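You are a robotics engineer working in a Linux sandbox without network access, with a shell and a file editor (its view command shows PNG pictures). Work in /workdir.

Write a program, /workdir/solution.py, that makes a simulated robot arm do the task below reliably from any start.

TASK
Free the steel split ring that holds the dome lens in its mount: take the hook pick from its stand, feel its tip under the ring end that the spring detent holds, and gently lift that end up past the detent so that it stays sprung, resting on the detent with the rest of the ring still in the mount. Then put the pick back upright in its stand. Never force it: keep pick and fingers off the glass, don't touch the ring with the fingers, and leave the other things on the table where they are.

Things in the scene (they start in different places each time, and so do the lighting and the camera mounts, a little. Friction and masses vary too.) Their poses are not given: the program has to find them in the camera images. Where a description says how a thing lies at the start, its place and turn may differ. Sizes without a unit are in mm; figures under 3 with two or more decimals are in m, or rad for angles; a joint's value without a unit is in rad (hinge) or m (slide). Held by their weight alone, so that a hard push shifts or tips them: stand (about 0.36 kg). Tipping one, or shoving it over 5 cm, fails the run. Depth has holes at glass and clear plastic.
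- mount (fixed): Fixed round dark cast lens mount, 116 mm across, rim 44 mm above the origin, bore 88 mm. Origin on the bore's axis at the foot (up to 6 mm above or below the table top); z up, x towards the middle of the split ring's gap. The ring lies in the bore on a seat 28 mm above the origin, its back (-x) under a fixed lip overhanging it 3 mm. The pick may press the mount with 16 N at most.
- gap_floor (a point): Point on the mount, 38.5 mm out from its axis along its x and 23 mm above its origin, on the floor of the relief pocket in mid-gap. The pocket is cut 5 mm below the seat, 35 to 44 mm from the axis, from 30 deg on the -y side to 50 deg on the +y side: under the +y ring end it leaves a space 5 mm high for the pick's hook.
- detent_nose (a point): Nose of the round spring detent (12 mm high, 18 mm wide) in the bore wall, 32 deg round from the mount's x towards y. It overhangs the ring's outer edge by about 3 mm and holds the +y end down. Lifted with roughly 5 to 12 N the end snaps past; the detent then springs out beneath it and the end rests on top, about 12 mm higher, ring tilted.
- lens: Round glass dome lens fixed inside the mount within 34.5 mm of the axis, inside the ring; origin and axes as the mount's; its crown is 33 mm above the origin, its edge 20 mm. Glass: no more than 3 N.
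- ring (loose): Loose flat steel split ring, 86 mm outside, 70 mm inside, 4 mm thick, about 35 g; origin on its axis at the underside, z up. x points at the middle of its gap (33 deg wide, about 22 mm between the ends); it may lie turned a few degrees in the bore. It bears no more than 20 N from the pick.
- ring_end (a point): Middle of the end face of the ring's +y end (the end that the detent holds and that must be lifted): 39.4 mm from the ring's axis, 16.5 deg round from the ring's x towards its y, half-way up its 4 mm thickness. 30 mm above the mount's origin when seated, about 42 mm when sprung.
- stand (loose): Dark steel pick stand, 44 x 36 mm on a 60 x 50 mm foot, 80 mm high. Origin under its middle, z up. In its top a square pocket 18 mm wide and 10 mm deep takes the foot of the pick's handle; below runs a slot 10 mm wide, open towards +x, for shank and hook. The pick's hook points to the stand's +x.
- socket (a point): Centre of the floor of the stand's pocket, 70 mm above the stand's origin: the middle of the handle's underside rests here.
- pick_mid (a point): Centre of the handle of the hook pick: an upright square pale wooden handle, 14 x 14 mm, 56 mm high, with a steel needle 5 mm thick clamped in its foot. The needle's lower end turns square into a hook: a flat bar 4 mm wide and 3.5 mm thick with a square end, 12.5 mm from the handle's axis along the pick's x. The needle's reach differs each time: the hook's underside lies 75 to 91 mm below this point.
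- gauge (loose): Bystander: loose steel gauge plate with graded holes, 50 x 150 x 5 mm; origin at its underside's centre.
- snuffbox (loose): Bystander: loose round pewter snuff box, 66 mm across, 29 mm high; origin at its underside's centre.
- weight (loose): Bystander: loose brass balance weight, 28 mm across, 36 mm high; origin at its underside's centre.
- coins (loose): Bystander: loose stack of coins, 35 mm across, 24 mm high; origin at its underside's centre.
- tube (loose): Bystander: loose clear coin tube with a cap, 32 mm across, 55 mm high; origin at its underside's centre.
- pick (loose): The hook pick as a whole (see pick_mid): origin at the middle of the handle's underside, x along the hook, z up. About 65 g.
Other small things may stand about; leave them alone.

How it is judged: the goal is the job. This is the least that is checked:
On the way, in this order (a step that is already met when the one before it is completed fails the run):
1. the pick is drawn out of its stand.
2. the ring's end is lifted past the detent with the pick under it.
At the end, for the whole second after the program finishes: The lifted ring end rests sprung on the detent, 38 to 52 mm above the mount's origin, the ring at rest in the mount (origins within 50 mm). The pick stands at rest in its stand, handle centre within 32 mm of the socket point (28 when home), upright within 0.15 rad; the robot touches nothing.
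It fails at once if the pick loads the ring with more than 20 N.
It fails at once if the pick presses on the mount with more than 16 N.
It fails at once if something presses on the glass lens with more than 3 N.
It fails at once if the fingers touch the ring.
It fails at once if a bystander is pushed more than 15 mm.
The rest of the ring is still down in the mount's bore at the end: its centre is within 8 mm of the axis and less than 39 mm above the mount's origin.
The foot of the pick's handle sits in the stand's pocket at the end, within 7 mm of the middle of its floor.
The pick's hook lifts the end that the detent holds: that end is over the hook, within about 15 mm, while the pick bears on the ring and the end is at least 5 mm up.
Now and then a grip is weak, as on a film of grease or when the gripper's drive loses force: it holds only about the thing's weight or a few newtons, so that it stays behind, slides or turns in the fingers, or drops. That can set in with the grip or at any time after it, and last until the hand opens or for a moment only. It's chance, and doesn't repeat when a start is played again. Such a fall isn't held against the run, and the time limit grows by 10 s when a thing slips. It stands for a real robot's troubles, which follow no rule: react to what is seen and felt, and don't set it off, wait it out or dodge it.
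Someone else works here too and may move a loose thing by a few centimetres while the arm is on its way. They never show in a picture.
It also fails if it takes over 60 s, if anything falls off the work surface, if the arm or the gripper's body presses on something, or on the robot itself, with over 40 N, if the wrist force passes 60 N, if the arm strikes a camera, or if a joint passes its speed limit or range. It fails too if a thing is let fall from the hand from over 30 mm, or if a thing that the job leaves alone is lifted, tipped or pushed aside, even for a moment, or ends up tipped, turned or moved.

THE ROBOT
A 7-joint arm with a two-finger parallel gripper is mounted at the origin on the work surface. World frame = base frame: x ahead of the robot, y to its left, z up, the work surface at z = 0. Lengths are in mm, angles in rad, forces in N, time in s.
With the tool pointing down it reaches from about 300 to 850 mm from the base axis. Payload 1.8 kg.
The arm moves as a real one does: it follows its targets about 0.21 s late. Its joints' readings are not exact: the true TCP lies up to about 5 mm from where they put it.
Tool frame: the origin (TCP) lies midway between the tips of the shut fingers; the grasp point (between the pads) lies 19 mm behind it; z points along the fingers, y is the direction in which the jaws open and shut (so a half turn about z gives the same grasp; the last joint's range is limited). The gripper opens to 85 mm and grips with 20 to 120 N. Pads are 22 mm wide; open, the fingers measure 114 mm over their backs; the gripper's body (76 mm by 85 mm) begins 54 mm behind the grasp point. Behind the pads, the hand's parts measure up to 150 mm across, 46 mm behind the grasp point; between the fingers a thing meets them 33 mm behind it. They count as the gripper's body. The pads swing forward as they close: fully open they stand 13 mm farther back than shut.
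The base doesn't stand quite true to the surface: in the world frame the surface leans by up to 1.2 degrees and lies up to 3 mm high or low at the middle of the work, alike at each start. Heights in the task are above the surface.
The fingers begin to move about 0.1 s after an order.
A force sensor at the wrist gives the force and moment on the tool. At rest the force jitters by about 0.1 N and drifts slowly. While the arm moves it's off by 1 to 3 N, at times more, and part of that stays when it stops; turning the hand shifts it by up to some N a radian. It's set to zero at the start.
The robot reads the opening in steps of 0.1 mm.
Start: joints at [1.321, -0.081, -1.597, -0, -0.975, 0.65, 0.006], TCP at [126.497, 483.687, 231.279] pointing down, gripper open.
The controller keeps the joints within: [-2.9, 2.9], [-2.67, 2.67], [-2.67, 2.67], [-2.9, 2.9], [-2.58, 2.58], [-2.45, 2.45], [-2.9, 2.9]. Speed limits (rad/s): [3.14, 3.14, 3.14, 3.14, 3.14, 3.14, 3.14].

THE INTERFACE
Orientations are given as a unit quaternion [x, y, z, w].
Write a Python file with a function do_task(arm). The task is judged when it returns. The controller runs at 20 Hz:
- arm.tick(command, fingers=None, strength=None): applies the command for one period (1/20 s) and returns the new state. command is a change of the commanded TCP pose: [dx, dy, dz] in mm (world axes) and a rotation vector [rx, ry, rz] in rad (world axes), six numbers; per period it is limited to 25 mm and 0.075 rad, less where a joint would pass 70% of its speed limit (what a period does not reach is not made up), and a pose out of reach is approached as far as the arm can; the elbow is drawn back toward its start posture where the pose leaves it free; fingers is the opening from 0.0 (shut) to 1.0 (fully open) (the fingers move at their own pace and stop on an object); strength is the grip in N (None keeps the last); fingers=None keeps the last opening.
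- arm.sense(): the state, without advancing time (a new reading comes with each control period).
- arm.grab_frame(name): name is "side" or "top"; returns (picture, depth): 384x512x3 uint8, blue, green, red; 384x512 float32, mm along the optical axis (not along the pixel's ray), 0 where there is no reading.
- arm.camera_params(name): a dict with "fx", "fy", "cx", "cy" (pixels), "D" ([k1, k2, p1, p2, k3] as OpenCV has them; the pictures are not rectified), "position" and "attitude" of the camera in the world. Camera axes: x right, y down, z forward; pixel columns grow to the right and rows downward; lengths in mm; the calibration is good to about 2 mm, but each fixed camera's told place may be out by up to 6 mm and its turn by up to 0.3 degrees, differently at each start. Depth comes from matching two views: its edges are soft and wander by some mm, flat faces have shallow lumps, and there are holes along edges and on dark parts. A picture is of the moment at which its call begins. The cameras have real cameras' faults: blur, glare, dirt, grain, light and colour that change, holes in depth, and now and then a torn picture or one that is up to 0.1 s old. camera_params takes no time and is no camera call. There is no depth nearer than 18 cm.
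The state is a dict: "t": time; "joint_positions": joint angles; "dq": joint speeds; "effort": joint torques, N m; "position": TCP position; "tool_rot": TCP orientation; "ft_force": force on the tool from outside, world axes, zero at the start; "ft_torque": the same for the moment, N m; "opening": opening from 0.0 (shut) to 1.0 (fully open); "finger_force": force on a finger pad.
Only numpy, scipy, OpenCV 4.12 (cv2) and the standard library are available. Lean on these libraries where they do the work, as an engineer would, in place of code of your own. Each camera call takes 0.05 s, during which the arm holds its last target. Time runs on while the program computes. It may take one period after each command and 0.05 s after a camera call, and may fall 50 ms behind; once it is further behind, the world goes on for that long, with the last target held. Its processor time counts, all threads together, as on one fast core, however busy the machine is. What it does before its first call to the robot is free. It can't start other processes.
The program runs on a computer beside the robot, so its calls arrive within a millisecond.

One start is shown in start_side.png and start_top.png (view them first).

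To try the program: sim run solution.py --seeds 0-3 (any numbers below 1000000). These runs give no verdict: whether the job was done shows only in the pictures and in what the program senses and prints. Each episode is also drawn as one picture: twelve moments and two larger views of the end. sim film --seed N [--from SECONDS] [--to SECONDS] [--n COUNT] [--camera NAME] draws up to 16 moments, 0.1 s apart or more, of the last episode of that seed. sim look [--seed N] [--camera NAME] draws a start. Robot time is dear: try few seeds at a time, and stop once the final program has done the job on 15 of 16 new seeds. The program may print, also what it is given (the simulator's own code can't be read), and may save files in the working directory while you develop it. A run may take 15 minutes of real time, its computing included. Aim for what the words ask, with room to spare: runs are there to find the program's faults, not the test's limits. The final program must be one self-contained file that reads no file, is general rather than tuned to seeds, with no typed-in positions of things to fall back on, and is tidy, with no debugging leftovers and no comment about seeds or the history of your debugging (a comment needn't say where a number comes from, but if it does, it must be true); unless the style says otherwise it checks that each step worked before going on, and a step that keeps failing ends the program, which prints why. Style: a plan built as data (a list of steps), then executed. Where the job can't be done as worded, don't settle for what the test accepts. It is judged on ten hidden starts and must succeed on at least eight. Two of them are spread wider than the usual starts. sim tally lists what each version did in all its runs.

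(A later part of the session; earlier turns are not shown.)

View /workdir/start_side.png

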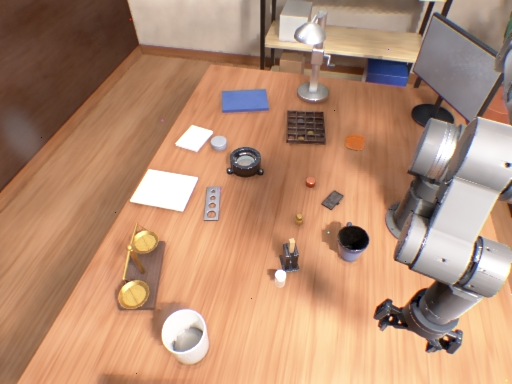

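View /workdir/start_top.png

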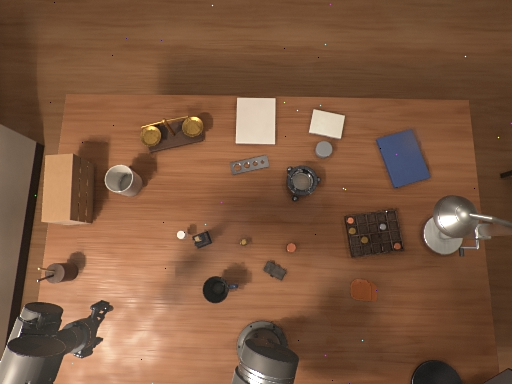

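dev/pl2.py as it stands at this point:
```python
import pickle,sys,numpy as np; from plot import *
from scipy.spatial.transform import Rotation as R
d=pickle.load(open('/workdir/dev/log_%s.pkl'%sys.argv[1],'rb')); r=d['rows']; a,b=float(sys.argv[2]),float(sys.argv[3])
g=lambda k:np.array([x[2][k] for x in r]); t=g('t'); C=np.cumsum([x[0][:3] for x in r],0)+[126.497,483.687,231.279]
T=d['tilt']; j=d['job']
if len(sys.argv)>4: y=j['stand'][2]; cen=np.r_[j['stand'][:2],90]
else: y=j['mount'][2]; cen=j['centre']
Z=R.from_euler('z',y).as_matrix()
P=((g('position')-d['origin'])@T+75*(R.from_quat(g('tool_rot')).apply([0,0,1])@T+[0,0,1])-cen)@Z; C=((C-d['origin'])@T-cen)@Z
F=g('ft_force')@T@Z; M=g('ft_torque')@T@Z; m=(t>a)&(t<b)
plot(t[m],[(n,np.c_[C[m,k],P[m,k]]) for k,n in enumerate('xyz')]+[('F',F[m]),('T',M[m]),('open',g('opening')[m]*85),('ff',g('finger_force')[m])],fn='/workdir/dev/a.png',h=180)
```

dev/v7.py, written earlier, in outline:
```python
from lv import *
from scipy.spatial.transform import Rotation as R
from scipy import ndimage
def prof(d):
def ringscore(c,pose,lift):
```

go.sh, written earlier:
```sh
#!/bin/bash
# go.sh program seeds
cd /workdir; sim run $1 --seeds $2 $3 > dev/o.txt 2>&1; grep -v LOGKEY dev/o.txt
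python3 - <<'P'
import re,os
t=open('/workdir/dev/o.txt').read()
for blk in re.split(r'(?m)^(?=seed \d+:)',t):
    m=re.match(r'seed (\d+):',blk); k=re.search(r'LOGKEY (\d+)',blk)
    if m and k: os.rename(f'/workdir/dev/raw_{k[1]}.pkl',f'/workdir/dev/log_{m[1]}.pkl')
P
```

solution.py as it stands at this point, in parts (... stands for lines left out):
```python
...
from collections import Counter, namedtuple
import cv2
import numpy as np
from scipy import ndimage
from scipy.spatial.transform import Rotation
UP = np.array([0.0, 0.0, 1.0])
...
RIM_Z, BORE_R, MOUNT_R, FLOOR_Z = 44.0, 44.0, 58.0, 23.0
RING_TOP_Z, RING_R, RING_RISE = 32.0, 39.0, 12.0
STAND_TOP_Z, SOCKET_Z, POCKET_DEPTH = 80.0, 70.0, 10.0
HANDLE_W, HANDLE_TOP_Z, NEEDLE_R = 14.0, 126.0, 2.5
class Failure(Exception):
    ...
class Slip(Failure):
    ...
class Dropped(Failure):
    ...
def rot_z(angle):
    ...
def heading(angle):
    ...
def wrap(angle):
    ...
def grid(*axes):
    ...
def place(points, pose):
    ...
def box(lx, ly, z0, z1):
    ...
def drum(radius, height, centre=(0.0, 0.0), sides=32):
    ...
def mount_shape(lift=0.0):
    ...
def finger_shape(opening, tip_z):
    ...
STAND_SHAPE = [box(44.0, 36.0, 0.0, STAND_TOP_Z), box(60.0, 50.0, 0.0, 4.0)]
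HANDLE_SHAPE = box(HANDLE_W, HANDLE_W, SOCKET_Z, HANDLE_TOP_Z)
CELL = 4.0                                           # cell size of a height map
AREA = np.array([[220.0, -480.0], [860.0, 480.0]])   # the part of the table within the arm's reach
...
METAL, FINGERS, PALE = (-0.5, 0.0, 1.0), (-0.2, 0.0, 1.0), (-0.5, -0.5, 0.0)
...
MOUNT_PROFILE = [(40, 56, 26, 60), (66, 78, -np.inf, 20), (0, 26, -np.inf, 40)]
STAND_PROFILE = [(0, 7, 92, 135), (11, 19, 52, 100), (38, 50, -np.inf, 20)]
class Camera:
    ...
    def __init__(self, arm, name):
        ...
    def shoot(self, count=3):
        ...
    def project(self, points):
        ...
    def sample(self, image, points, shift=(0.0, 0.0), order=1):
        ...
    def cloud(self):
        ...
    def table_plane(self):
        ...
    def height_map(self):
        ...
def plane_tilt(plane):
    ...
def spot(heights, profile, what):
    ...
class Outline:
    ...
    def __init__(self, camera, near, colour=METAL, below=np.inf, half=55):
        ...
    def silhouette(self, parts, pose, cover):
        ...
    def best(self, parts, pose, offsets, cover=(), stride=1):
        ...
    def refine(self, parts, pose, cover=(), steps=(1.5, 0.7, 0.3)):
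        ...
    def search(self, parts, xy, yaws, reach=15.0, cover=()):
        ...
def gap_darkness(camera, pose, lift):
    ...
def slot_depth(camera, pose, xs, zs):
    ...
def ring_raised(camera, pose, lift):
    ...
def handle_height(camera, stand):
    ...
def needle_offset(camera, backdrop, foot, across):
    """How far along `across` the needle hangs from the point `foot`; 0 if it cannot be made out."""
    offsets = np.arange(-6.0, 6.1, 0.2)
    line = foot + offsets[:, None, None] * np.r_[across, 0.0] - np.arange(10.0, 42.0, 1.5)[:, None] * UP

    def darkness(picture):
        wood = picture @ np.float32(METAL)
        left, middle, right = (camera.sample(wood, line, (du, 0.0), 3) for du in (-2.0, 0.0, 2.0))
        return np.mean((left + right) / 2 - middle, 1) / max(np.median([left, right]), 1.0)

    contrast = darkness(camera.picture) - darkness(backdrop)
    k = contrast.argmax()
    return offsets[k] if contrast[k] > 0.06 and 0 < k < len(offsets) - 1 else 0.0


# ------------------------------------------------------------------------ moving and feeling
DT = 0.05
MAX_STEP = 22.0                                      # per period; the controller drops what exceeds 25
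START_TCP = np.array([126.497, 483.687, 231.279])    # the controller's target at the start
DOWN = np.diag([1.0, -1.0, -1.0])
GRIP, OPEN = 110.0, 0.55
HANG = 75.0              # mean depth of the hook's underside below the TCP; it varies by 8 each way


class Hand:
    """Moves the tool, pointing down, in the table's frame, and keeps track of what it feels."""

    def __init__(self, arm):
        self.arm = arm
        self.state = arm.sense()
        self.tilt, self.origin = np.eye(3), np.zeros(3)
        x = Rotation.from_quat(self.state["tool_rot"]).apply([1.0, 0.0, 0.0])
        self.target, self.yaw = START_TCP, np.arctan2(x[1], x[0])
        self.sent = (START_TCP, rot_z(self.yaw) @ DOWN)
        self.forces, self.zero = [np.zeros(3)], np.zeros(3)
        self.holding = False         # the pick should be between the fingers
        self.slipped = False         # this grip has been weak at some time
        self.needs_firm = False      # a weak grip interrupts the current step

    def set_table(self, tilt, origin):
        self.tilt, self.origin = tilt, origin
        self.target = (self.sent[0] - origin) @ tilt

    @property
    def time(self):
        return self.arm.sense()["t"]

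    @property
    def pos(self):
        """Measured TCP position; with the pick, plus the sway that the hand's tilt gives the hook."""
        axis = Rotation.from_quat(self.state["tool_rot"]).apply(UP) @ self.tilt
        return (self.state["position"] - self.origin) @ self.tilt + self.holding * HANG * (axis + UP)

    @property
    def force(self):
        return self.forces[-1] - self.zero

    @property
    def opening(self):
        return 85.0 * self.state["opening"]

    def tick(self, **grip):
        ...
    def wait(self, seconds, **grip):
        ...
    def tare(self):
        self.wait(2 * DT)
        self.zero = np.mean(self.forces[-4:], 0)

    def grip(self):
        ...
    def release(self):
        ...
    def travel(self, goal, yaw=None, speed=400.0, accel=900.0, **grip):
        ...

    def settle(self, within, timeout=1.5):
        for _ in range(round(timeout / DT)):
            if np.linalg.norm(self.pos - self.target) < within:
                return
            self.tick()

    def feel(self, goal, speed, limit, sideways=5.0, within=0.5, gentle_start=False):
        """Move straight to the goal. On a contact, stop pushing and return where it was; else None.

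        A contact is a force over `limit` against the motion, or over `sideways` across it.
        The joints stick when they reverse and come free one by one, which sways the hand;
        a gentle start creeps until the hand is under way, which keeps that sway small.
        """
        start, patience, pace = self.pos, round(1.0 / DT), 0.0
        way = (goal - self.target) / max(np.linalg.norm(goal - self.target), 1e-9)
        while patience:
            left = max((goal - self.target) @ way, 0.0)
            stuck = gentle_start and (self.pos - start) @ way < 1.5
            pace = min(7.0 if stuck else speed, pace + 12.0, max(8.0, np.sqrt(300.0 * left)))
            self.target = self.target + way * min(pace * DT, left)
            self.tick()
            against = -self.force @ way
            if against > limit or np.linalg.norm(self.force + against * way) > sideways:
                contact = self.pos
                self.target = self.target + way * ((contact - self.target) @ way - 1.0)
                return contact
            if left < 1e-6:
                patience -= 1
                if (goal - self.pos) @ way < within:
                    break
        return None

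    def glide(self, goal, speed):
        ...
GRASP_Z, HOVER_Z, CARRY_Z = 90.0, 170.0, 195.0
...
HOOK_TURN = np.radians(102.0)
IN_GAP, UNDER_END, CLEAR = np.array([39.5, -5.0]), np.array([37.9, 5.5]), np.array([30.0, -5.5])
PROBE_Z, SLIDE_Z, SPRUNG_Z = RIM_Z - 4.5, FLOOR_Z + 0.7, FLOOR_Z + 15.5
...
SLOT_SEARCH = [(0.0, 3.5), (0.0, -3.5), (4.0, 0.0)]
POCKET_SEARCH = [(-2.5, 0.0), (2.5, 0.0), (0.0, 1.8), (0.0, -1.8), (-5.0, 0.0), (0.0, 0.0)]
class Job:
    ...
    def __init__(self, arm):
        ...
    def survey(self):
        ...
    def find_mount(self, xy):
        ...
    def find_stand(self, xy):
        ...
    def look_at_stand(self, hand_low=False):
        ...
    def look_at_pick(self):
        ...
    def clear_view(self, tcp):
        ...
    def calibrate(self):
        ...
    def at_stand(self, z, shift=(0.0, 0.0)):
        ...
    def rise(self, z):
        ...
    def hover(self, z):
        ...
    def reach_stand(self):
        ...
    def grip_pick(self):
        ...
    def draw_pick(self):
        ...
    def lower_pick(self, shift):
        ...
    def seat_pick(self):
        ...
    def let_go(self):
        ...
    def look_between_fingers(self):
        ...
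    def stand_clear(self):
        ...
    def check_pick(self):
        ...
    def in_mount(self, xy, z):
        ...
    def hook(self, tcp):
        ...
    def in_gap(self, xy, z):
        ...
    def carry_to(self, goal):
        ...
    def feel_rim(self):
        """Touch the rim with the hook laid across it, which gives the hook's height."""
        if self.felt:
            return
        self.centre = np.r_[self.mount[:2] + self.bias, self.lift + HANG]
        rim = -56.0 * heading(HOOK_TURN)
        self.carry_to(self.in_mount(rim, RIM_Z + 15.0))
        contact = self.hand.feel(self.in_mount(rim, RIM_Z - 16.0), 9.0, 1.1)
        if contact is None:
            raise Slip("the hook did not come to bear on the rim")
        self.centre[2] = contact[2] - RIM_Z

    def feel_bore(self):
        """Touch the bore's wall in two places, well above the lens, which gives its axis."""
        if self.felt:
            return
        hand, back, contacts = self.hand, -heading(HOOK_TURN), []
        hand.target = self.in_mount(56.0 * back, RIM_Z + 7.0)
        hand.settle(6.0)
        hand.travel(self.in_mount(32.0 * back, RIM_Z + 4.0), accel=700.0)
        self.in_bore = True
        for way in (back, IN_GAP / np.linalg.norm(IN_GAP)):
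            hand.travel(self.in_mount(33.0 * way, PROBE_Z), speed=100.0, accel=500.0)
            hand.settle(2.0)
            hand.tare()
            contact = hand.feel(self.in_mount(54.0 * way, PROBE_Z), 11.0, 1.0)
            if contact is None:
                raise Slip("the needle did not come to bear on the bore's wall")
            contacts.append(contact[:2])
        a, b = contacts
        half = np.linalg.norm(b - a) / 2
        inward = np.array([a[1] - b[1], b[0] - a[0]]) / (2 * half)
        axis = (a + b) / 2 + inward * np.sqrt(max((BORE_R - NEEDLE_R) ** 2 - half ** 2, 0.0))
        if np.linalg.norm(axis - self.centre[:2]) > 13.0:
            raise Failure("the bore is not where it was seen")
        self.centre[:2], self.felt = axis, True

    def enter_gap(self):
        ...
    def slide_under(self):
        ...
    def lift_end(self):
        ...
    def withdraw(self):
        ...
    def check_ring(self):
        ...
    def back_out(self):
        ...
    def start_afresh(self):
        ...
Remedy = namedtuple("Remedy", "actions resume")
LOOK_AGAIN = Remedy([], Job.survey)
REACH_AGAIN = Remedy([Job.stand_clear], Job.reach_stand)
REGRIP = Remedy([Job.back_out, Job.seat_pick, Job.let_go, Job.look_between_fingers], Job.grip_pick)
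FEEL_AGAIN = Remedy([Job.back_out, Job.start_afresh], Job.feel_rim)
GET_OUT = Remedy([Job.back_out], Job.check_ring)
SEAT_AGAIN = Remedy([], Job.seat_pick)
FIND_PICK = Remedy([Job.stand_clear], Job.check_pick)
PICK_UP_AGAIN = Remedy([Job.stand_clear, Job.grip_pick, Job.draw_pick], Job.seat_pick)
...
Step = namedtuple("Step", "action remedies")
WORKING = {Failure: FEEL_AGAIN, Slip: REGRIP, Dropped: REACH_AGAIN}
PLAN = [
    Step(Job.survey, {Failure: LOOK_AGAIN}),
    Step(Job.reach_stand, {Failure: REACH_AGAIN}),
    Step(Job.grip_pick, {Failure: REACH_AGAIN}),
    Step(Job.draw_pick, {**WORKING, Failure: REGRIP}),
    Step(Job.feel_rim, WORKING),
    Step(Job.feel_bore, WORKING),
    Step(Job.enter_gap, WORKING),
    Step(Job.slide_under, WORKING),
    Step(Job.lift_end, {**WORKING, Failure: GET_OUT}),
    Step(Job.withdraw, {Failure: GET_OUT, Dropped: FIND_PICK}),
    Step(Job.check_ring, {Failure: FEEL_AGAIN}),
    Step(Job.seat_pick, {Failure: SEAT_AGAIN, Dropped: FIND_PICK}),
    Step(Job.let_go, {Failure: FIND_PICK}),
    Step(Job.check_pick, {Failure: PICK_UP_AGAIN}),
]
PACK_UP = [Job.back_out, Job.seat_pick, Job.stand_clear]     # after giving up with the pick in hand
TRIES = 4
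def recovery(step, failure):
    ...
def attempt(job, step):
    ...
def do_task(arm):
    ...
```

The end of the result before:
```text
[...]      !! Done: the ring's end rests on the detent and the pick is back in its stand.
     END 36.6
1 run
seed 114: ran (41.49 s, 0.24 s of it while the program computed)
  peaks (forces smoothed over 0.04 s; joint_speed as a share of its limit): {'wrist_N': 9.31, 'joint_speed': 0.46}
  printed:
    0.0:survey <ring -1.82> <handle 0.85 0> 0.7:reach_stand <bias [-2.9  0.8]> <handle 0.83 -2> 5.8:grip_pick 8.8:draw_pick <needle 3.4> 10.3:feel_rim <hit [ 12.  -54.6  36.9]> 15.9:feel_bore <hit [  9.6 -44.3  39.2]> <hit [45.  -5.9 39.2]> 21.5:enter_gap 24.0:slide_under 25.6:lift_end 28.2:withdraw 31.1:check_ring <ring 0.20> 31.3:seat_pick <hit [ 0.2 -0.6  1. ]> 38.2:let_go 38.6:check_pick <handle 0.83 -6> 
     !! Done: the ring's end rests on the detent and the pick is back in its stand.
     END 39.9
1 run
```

```bash
cd /workdir; sim run solution.py --seeds 200-207 > dev/o3.txt; grep -E "^seed.*:|peaks|fail|Giv|Done|Error" dev/o3.txt | sed 's/(forces smoothed.*limit)//'
```

```text
seed 200: ran (37.59 s, 0.34 s of it while the program computed)
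  peaks : {'wrist_N': 7.09, 'joint_speed': 0.34}
    Done: the ring's end rests on the detent and the pick is back in its stand.
seed 201: ran (50.62 s, 0.27 s of it while the program computed)
  peaks : {'wrist_N': 7.51, 'joint_speed': 0.36}
     22.5 s  enter_gap failed: the hook does not go into the ring's gap
    Done: the ring's end rests on the detent and the pick is back in its stand.
seed 202: ran (36.99 s, 0.19 s of it while the program computed)
  peaks : {'wrist_N': 8.21, 'joint_speed': 0.42}
    Done: the ring's end rests on the detent and the pick is back in its stand.
seed 203: ran (40.83 s, 0.28 s of it while the program computed)
  peaks : {'wrist_N': 9.02, 'joint_speed': 0.3}
      6.3 s  draw_pick failed: the grip has gone weak
    Done: the ring's end rests on the detent and the pick is back in its stand.
seed 204: ran (36.15 s, 0.2 s of it while the program computed)
  peaks : {'wrist_N': 8.23, 'joint_speed': 0.27}
    Done: the ring's end rests on the detent and the pick is back in its stand.
seed 205: ran (37.44 s, 0.19 s of it while the program computed)
  peaks : {'wrist_N': 6.64, 'joint_speed': 0.27}
    Done: the ring's end rests on the detent and the pick is back in its stand.
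seed 206: ran (37.77 s, 0.22 s of it while the program computed)
  peaks : {'wrist_N': 6.53, 'joint_speed': 0.39}
    Done: the ring's end rests on the detent and the pick is back in its stand.
seed 207: ran (34.98 s, 0.28 s of it while the program computed)
  peaks : {'wrist_N': 5.28, 'joint_speed': 0.31}
    Done: the ring's end rests on the detent and the pick is back in its stand.
seed 200 drawn, picture: /workdir/pics/film_88_200.png
seed 201 drawn, picture: /workdir/pics/film_88_201.png
seed 202 drawn, picture: /workdir/pics/film_88_202.png
seed 203 drawn, picture: /workdir/pics/film_88_203.png
seed 204 drawn, picture: /workdir/pics/film_88_204.png
seed 205 drawn, picture: /workdir/pics/film_88_205.png
seed 206 drawn, picture: /workdir/pics/film_88_206.png
seed 207 drawn, picture: /workdir/pics/film_88_207.png
```

```bash
cd /workdir; awk '/^seed 201:/,/^seed 202:/' dev/o3.txt | tr -s ' \n' ' '; echo; dev/go.sh dev/run.py 201 | grep -v drawn; cd dev; python3 pl2.py 201 11 26
```

View /workdir/dev/a.png

```text
seed 201: ran (50.62 s, 0.27 s of it while the program computed) peaks (forces smoothed over 0.04 s; joint_speed as a share of its limit): {'wrist_N': 7.51, 'joint_speed': 0.36} printed: 0.1 s survey 0.8 s reach_stand 4.7 s grip_pick 7.6 s draw_pick 9.1 s feel_rim 12.6 s feel_bore 16.9 s enter_gap 22.5 s enter_gap failed: the hook does not go into the ring's gap 22.5 s back_out 24.0 s start_afresh 24.0 s feel_rim 26.9 s feel_bore 31.9 s enter_gap 34.6 s slide_under 36.2 s lift_end 38.8 s withdraw 41.8 s check_ring 41.9 s seat_pick 47.6 s let_go 48.0 s check_pick Done: the ring's end rests on the detent and the pick is back in its stand. seed 202: ran (36.99 s, 0.19 s of it while the program computed) 
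seed 201: ran (36.53 s, 0.23 s of it while the program computed)
  peaks (forces smoothed over 0.04 s; joint_speed as a share of its limit): {'wrist_N': 7.53, 'joint_speed': 0.36}
  printed:
    0.0:survey <ring -1.84> <handle 0.79 0> 0.7:reach_stand <bias [-1.4 -3.3]> <handle 0.80 0> 4.6:grip_pick 7.6:draw_pick <needle 0.8> 9.1:feel_rim <hit [ 11.6 -55.   51.9]> 12.6:feel_bore <hit [  8.8 -42.5  39.3]> <hit [40.7 -5.1 39.2]> 17.6:enter_gap 20.3:slide_under 21.9:lift_end 24.5:withdraw 27.5:check_ring <ring 0.83> 27.6:seat_pick <hit [ 0.2 -0.   1.1]> 33.2:let_go 33.6:check_pick <handle 0.81 0> 
     !! Done: the ring's end rests on the detent and the pick is back in its stand.
     END 34.9
1 run
```

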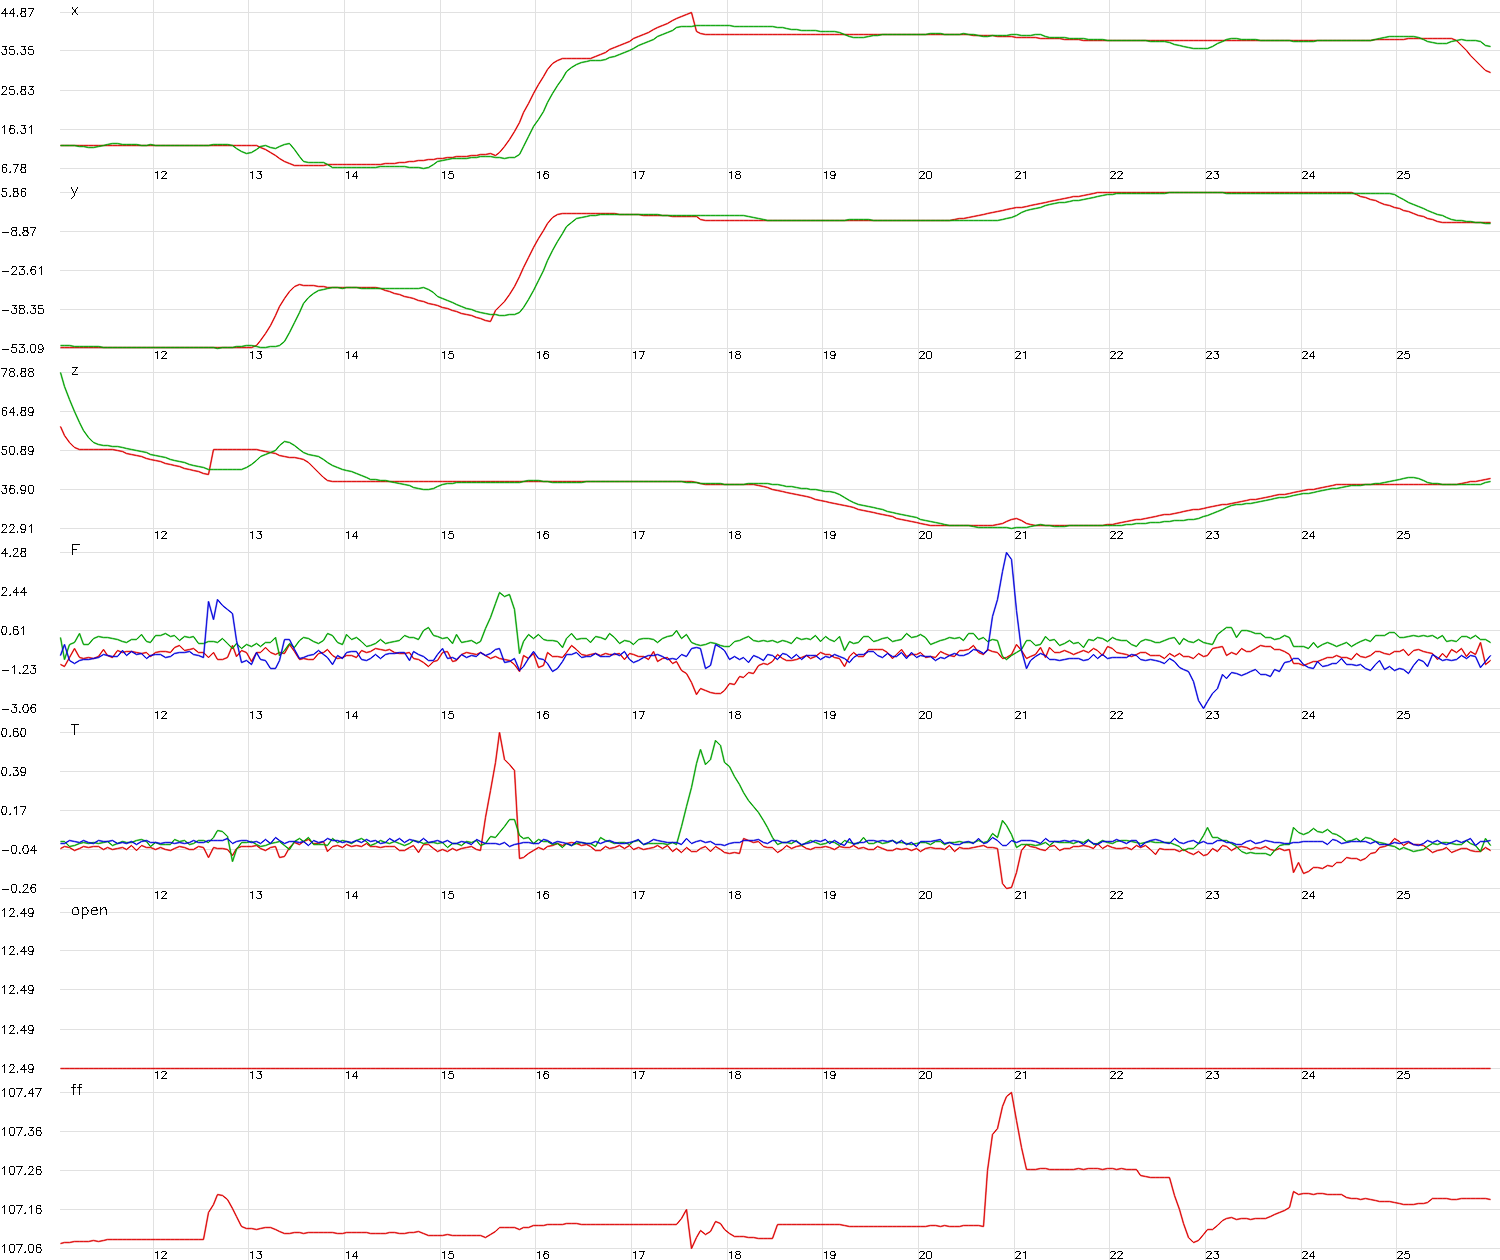

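```bash
cd /workdir/dev; cat > nz.py <<'E'
from v7 import *
for s in [*range(100,108),110,114,201]:
    d=load(s); t,P,F=prof(d); M=np.array([x[2]['ft_torque'] for x in d['rows']]); C=np.array([x[0][:3] for x in d['rows']]); v=np.linalg.norm(C,axis=1)*20; o=[]
    for sp in (9,11):
        m=abs(v-sp)<.01; i=np.where(m[1:]&~m[:-1])[0]+1
        for a in i:
            b=a
            while m[b]: b+=1
            if b-a<10: continue
            w=C[a]@d['tilt']@S.rot_z(d['job']['mount'][2]); w/=np.linalg.norm(w); f=-(F[a:b+3]-F[a-4:a].mean(0))@w; T=np.linalg.norm((M[a:b+3]-M[a-4:a].mean(0))[:,:2],axis=1); n=b-a-6
            o.append('| free %.2f two %.2f T %.2f hit %s T %.2f'%(f[:n].max(),np.minimum(f[:n-1],f[1:n]).max(),T[:n].max(),f[b-a-1:b-a+1].round(1),T[b-a-1]))
    print(s,*o)
E
python3 nz.py
```

```text
100 | free 0.41 two 0.25 T 0.03 hit [2.8 1.9] T 0.02 | free 0.52 two 0.29 T 0.03 hit [1.2 2. ] T 0.33 | free 0.17 two 0.12 T 0.03 hit [1.4 1.9] T 0.37
101 | free 0.29 two 0.18 T 0.03 hit [4. 4.] T 0.11 | free 0.16 two -0.02 T 0.02 hit [1.4 2.4] T 0.40 | free 0.26 two 0.08 T 0.03 hit [1.5 2.2] T 0.39
102 | free 0.21 two 0.17 T 0.02 hit [1.9 4. ] T 0.13 | free 0.27 two 0.15 T 0.03 hit [1.4 2.3] T 0.42 | free 0.51 two 0.42 T 0.03 hit [1.5 2. ] T 0.36
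103 | free 0.31 two 0.23 T 0.03 hit [4.1 6.3] T 0.19 | free 0.39 two 0.29 T 0.03 hit [1.8 2.4] T 0.47 | free 0.24 two 0.03 T 0.03 hit [1.6 2.1] T 0.39
104 | free 0.48 two 0.37 T 0.02 hit [1.1 4.1] T 0.03 | free 0.42 two 0.32 T 0.03 hit [1.5 1.9] T 0.34 | free 0.35 two 0.15 T 0.03 hit [1.1 1.7] T 0.33
105 | free 0.35 two 0.34 T 0.04 hit [1.5 4.5] T 0.05 | free 0.22 two 0.12 T 0.04 hit [1.  1.6] T 0.24 | free 0.19 two 0.17 T 0.03 hit [1.5 2.3] T 0.41
106 | free 0.26 two 0.17 T 0.02 hit [3.5 2.9] T 0.05 | free 0.54 two 0.39 T 0.04 hit [1.6 2.5] T 0.47 | free 0.27 two 0.23 T 0.04 hit [1.2 1.9] T 0.35
107 | free 0.54 two 0.45 T 0.04 hit [3.8 2.5] T 0.02 | free 0.17 two -0.02 T 0.04 hit [1.5 2.3] T 0.48 | free 0.32 two 0.08 T 0.03 hit [1.2 1.8] T 0.33
110 | free 0.11 two 0.10 T 0.03 hit [4.9 4.1] T 0.06 | free 0.49 two 0.24 T 0.03 hit [1.8 2.7] T 0.43 | free 0.24 two 0.04 T 0.04 hit [1.  1.5] T 0.34
114 | free 0.51 two 0.47 T 0.04 hit [4.  6.3] T 0.17 | free 0.53 two 0.47 T 0.04 hit [1.2 2.3] T 0.32 | free 0.36 two 0.22 T 0.04 hit [1.3 1.9] T 0.32
201 | free 0.25 two 0.13 T 0.02 hit [2.6 1.7] T 0.05 | free 0.91 two 0.74 T 0.04 hit [1.3 1.9] T 0.31 | free 0.38 two 0.23 T 0.05 hit [1.3 1.9] T 0.31
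```

```bash
cd /workdir; python3 - <<'E'
s=open('solution.py').read()
def rep(a,b):
    global s
    assert s.count(a)==1,(s.count(a),a); s=s.replace(a,b)
rep('''        self.forces, self.zero = [np.zeros(3)], np.zeros(3)
''','''        self.forces, self.zero = [np.zeros(3)], np.zeros(3)
        self.moment_zero = np.zeros(3)
''')
rep('''    @property
    def opening(self):''','''    @property
    def moment(self):
        return np.linalg.norm(self.state["ft_torque"] - self.moment_zero)

    @property
    def opening(self):''')
rep('''        self.zero = np.mean(self.forces[-4:], 0)
''','''        self.zero, self.moment_zero = np.mean(self.forces[-4:], 0), self.state["ft_torque"]
''')
rep("within=0.5, gentle_start=False):","within=0.5, gentle_start=False, moment=0.0):")
rep('''        A contact is a force over `limit` against the motion, or over `sideways` across it.
''','''        A contact is a force over `sideways` across the motion, or over `limit` against it. A light
        push on the side of the pick is told from the sensor's noise by its `moment` (N m).
''')
rep('''            if against > limit or np.linalg.norm(self.force + against * way) > sideways:
''','''            needed = limit if self.moment >= moment else limit + 2.0
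            if against > needed or np.linalg.norm(self.force + against * way) > sideways:
''')
rep("PROBE_Z), 11.0, 1.0)","PROBE_Z), 11.0, 1.0, moment=0.15)")
rep("RIM_Z - 16.0), 9.0, 1.1)","RIM_Z - 16.0), 9.0, 1.4)")
open('solution.py','w').write(s)
E
sim run solution.py --seeds 300-307 > dev/o4.txt; grep -E "^seed.*: |peaks|fail|Giv|Done|Error" dev/o4.txt | grep -v drawn| sed 's/(forces smoothed.*limit)//'
```

```text
seed 300: ran (37.53 s, 0.28 s of it while the program computed)
  peaks : {'wrist_N': 8.33, 'joint_speed': 0.34}
    Done: the ring's end rests on the detent and the pick is back in its stand.
seed 301: ran (35.93 s, 0.28 s of it while the program computed)
  peaks : {'wrist_N': 7.02, 'joint_speed': 0.31}
    Done: the ring's end rests on the detent and the pick is back in its stand.
seed 302: ran (36.28 s, 0.28 s of it while the program computed)
  peaks : {'wrist_N': 7.27, 'joint_speed': 0.37}
    Done: the ring's end rests on the detent and the pick is back in its stand.
seed 303: ran (37.02 s, 0.27 s of it while the program computed)
  peaks : {'wrist_N': 7.18, 'joint_speed': 0.42}
    Done: the ring's end rests on the detent and the pick is back in its stand.
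seed 304: ran (35.38 s, 0.23 s of it while the program computed)
  peaks : {'wrist_N': 8.46, 'joint_speed': 0.43}
    Done: the ring's end rests on the detent and the pick is back in its stand.
seed 305: ran (36.28 s, 0.23 s of it while the program computed)
  peaks : {'wrist_N': 7.17, 'joint_speed': 0.35}
    Done: the ring's end rests on the detent and the pick is back in its stand.
seed 306: ran (37.37 s, 0.22 s of it while the program computed)
  peaks : {'wrist_N': 8.58, 'joint_speed': 0.34}
    Done: the ring's end rests on the detent and the pick is back in its stand.
seed 307: ran (43.77 s, 0.27 s of it while the program computed)
  peaks : {'wrist_N': 8.81, 'joint_speed': 0.43}
      7.7 s  feel_rim failed: the grip has gone weak
    Done: the ring's end rests on the detent and the pick is back in its stand.
```

```bash
cd /workdir; sim run solution.py --seeds 308-315 > dev/o5.txt; grep -E "^seed.*: |peaks|fail|Giv|Done|Error" dev/o5.txt | grep -v drawn| sed 's/(forces smoothed.*limit)//'; python3 - <<'E'
import cv2,glob,numpy as np
T=[]
for s in range(300,316):
    im=cv2.imread(sorted(glob.glob(f'pics/film_*_{s}.png'))[-1]); q=im[675+110:675+340,600+190:600+440]; q=cv2.resize(q,None,fx=1.55,fy=1.55,interpolation=cv2.INTER_CUBIC); cv2.putText(q,str(s),(4,16),0,.6,(0,255,255)); T.append(q)
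cv2.imwrite('dev/b.png',np.vstack([np.hstack(T[i:i+4]) for i in range(0,16,4)]))
E
sim tally | tail -8
```

View /workdir/dev/b.png

```text
seed 308: ran (36.38 s, 0.28 s of it while the program computed)
  peaks : {'wrist_N': 7.44, 'joint_speed': 0.4}
    Done: the ring's end rests on the detent and the pick is back in its stand.
seed 309: ran (36.35 s, 0.25 s of it while the program computed)
  peaks : {'wrist_N': 7.12, 'joint_speed': 0.35}
    Done: the ring's end rests on the detent and the pick is back in its stand.
seed 310: ran (36.21 s, 0.26 s of it while the program computed)
  peaks : {'wrist_N': 8.87, 'joint_speed': 0.41}
    Done: the ring's end rests on the detent and the pick is back in its stand.
seed 311: ran (35.35 s, 0.25 s of it while the program computed)
  peaks : {'wrist_N': 7.29, 'joint_speed': 0.44}
    Done: the ring's end rests on the detent and the pick is back in its stand.
seed 312: ran (36.8 s, 0.2 s of it while the program computed)
  peaks : {'wrist_N': 6.92, 'joint_speed': 0.39}
    Done: the ring's end rests on the detent and the pick is back in its stand.
seed 313: ran (36.72 s, 0.22 s of it while the program computed)
  peaks : {'wrist_N': 6.38, 'joint_speed': 0.35}
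    Done: the ring's end rests on the detent and the pick is back in its stand.
seed 314: ran (37.18 s, 0.23 s of it while the program computed)
  peaks : {'wrist_N': 7.11, 'joint_speed': 0.32}
    Done: the ring's end rests on the detent and the pick is back in its stand.
seed 315: ran (37.44 s, 0.19 s of it while the program computed)
  peaks : {'wrist_N': 8.11, 'joint_speed': 0.4}
    Done: the ring's end rests on the detent and the pick is back in its stand.
version 5, dev/run.py: 10 runs, on seeds 1-8; peak wrist force 15 N, highest fall 3 mm, largest shift of a thing to be left alone 0 mm
version 6, dev/run.py: 6 runs, on seeds 9-14; peak wrist force 8 N, highest fall 0 mm, largest shift of a thing to be left alone 0 mm
version 7, dev/inj.py: 5 runs, on seeds 15-19; peak wrist force 10 N, highest fall 0 mm, largest shift of a thing to be left alone 0 mm
version 8, dev/inj.py: 6 runs, on seeds 12-17; peak wrist force 9 N, highest fall 0 mm, largest shift of a thing to be left alone 0 mm
version 9, dev/run.py: 12 runs, on seeds 100-107,110,114,201; peak wrist force 9 N, highest fall 0 mm, largest shift of a thing to be left alone 0 mm
version 10, solution.py: 8 runs, on seeds 108-115; peak wrist force 11 N, highest fall 0 mm, largest shift of a thing to be left alone 0 mm
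version 11, solution.py: 8 runs, on seeds 200-207; peak wrist force 9 N, highest fall 0 mm, largest shift of a thing to be left alone 0 mm
version 12, solution.py as it stands: 16 runs, on seeds 300-315; peak wrist force 9 N, highest fall 0 mm, largest shift of a thing to be left alone 0 mm
```

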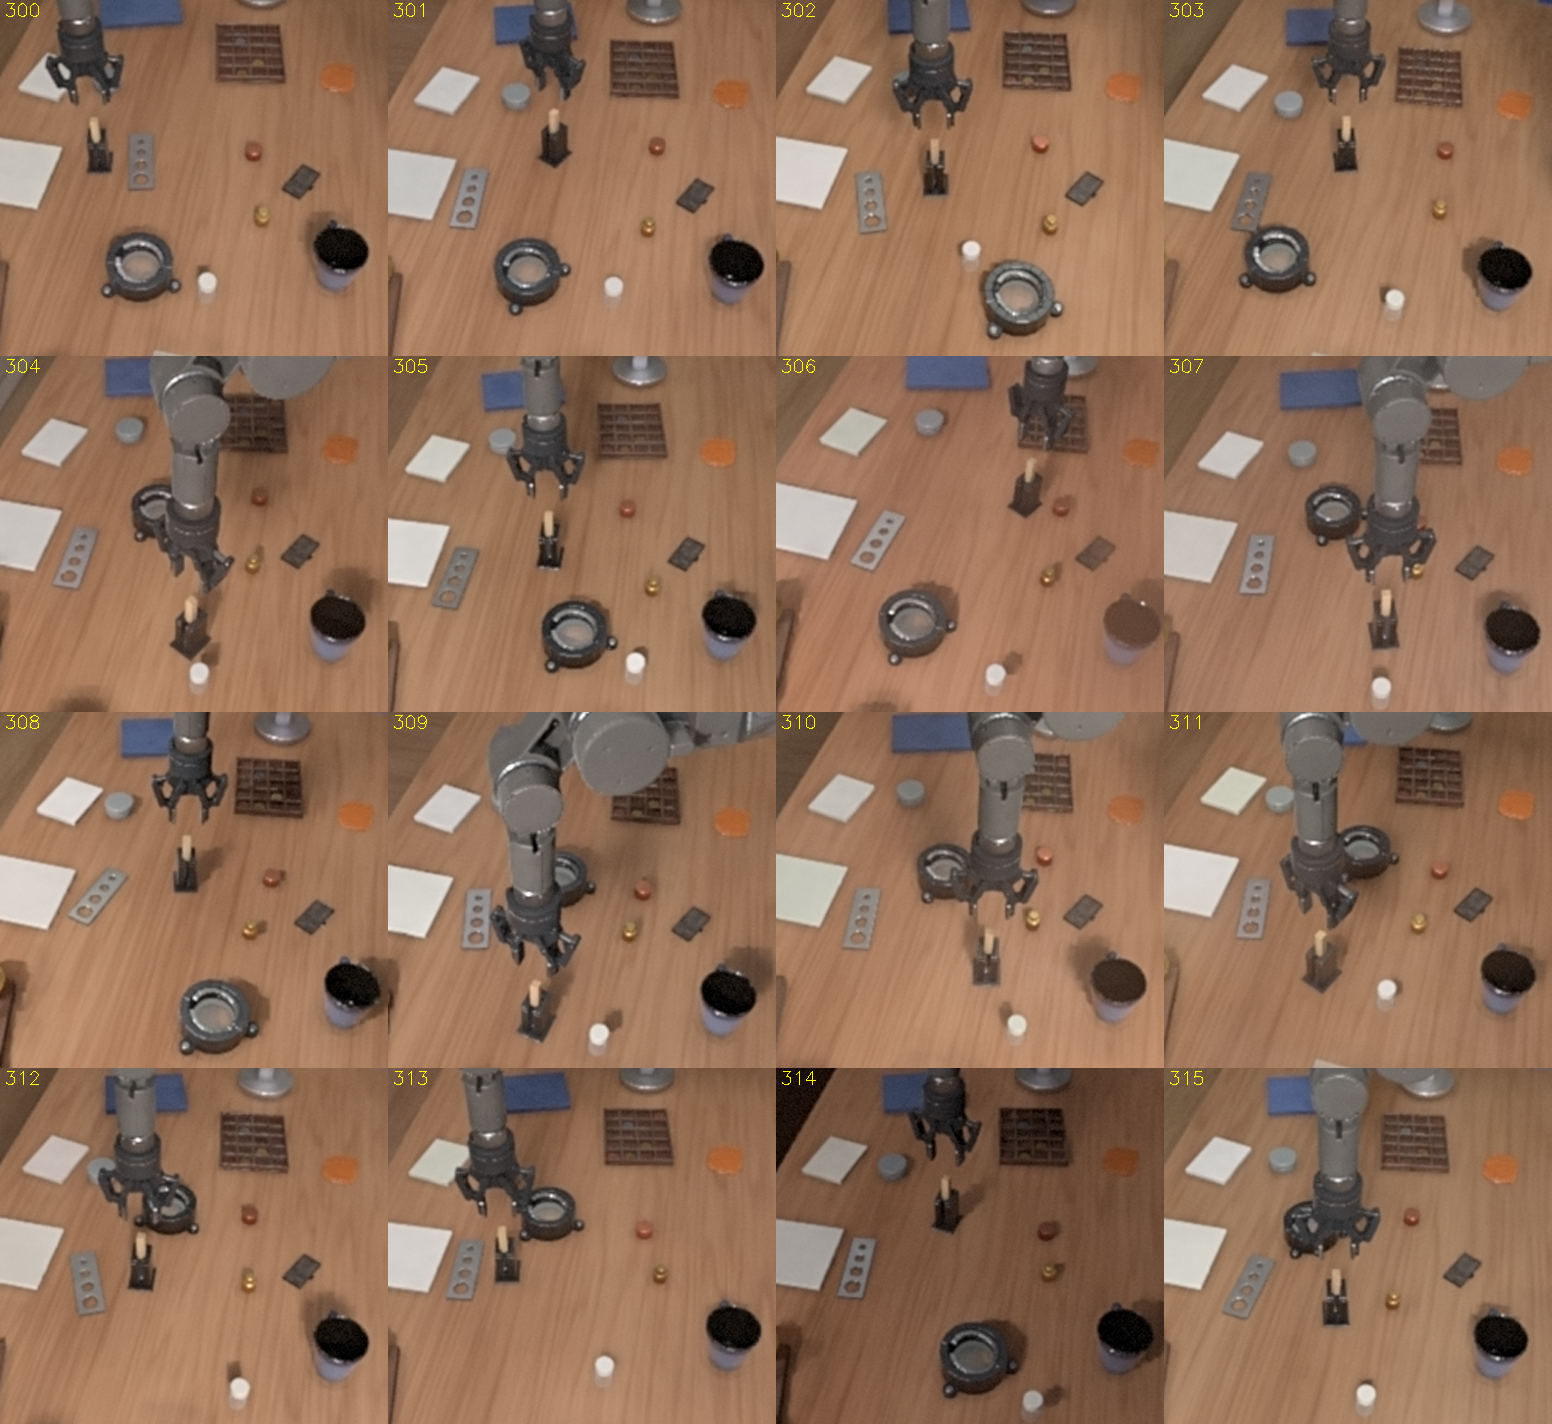

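```bash
cd /workdir; sim tally; grep -nE "seed|debug|open\(|TODO" solution.py; wc -l solution.py
```

```text
version 1, dev/cap.py: 4 runs, on seeds 0-3; peak wrist force 1 N, highest fall 0 mm, largest shift of a thing to be left alone 0 mm
version 2, dev/cap.py: 20 runs, on seeds 0-19; peak wrist force 1 N, highest fall 0 mm, largest shift of a thing to be left alone 0 mm
version 3, dev/e1.py: 1 runs, on seeds 0; peak wrist force 10 N, highest fall 0 mm, largest shift of a thing to be left alone 0 mm
version 4, dev/run.py: 9 runs, on seeds 0-8; peak wrist force 16 N, highest fall 45 mm, largest shift of a thing to be left alone 0 mm
version 5, dev/run.py: 10 runs, on seeds 1-8; peak wrist force 15 N, highest fall 3 mm, largest shift of a thing to be left alone 0 mm
version 6, dev/run.py: 6 runs, on seeds 9-14; peak wrist force 8 N, highest fall 0 mm, largest shift of a thing to be left alone 0 mm
version 7, dev/inj.py: 5 runs, on seeds 15-19; peak wrist force 10 N, highest fall 0 mm, largest shift of a thing to be left alone 0 mm
version 8, dev/inj.py: 6 runs, on seeds 12-17; peak wrist force 9 N, highest fall 0 mm, largest shift of a thing to be left alone 0 mm
version 9, dev/run.py: 12 runs, on seeds 100-107,110,114,201; peak wrist force 9 N, highest fall 0 mm, largest shift of a thing to be left alone 0 mm
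version 10, solution.py: 8 runs, on seeds 108-115; peak wrist force 11 N, highest fall 0 mm, largest shift of a thing to be left alone 0 mm
version 11, solution.py: 8 runs, on seeds 200-207; peak wrist force 9 N, highest fall 0 mm, largest shift of a thing to be left alone 0 mm
version 12, solution.py as it stands: 16 runs, on seeds 300-315; peak wrist force 9 N, highest fall 0 mm, largest shift of a thing to be left alone 0 mm
903 solution.py
```

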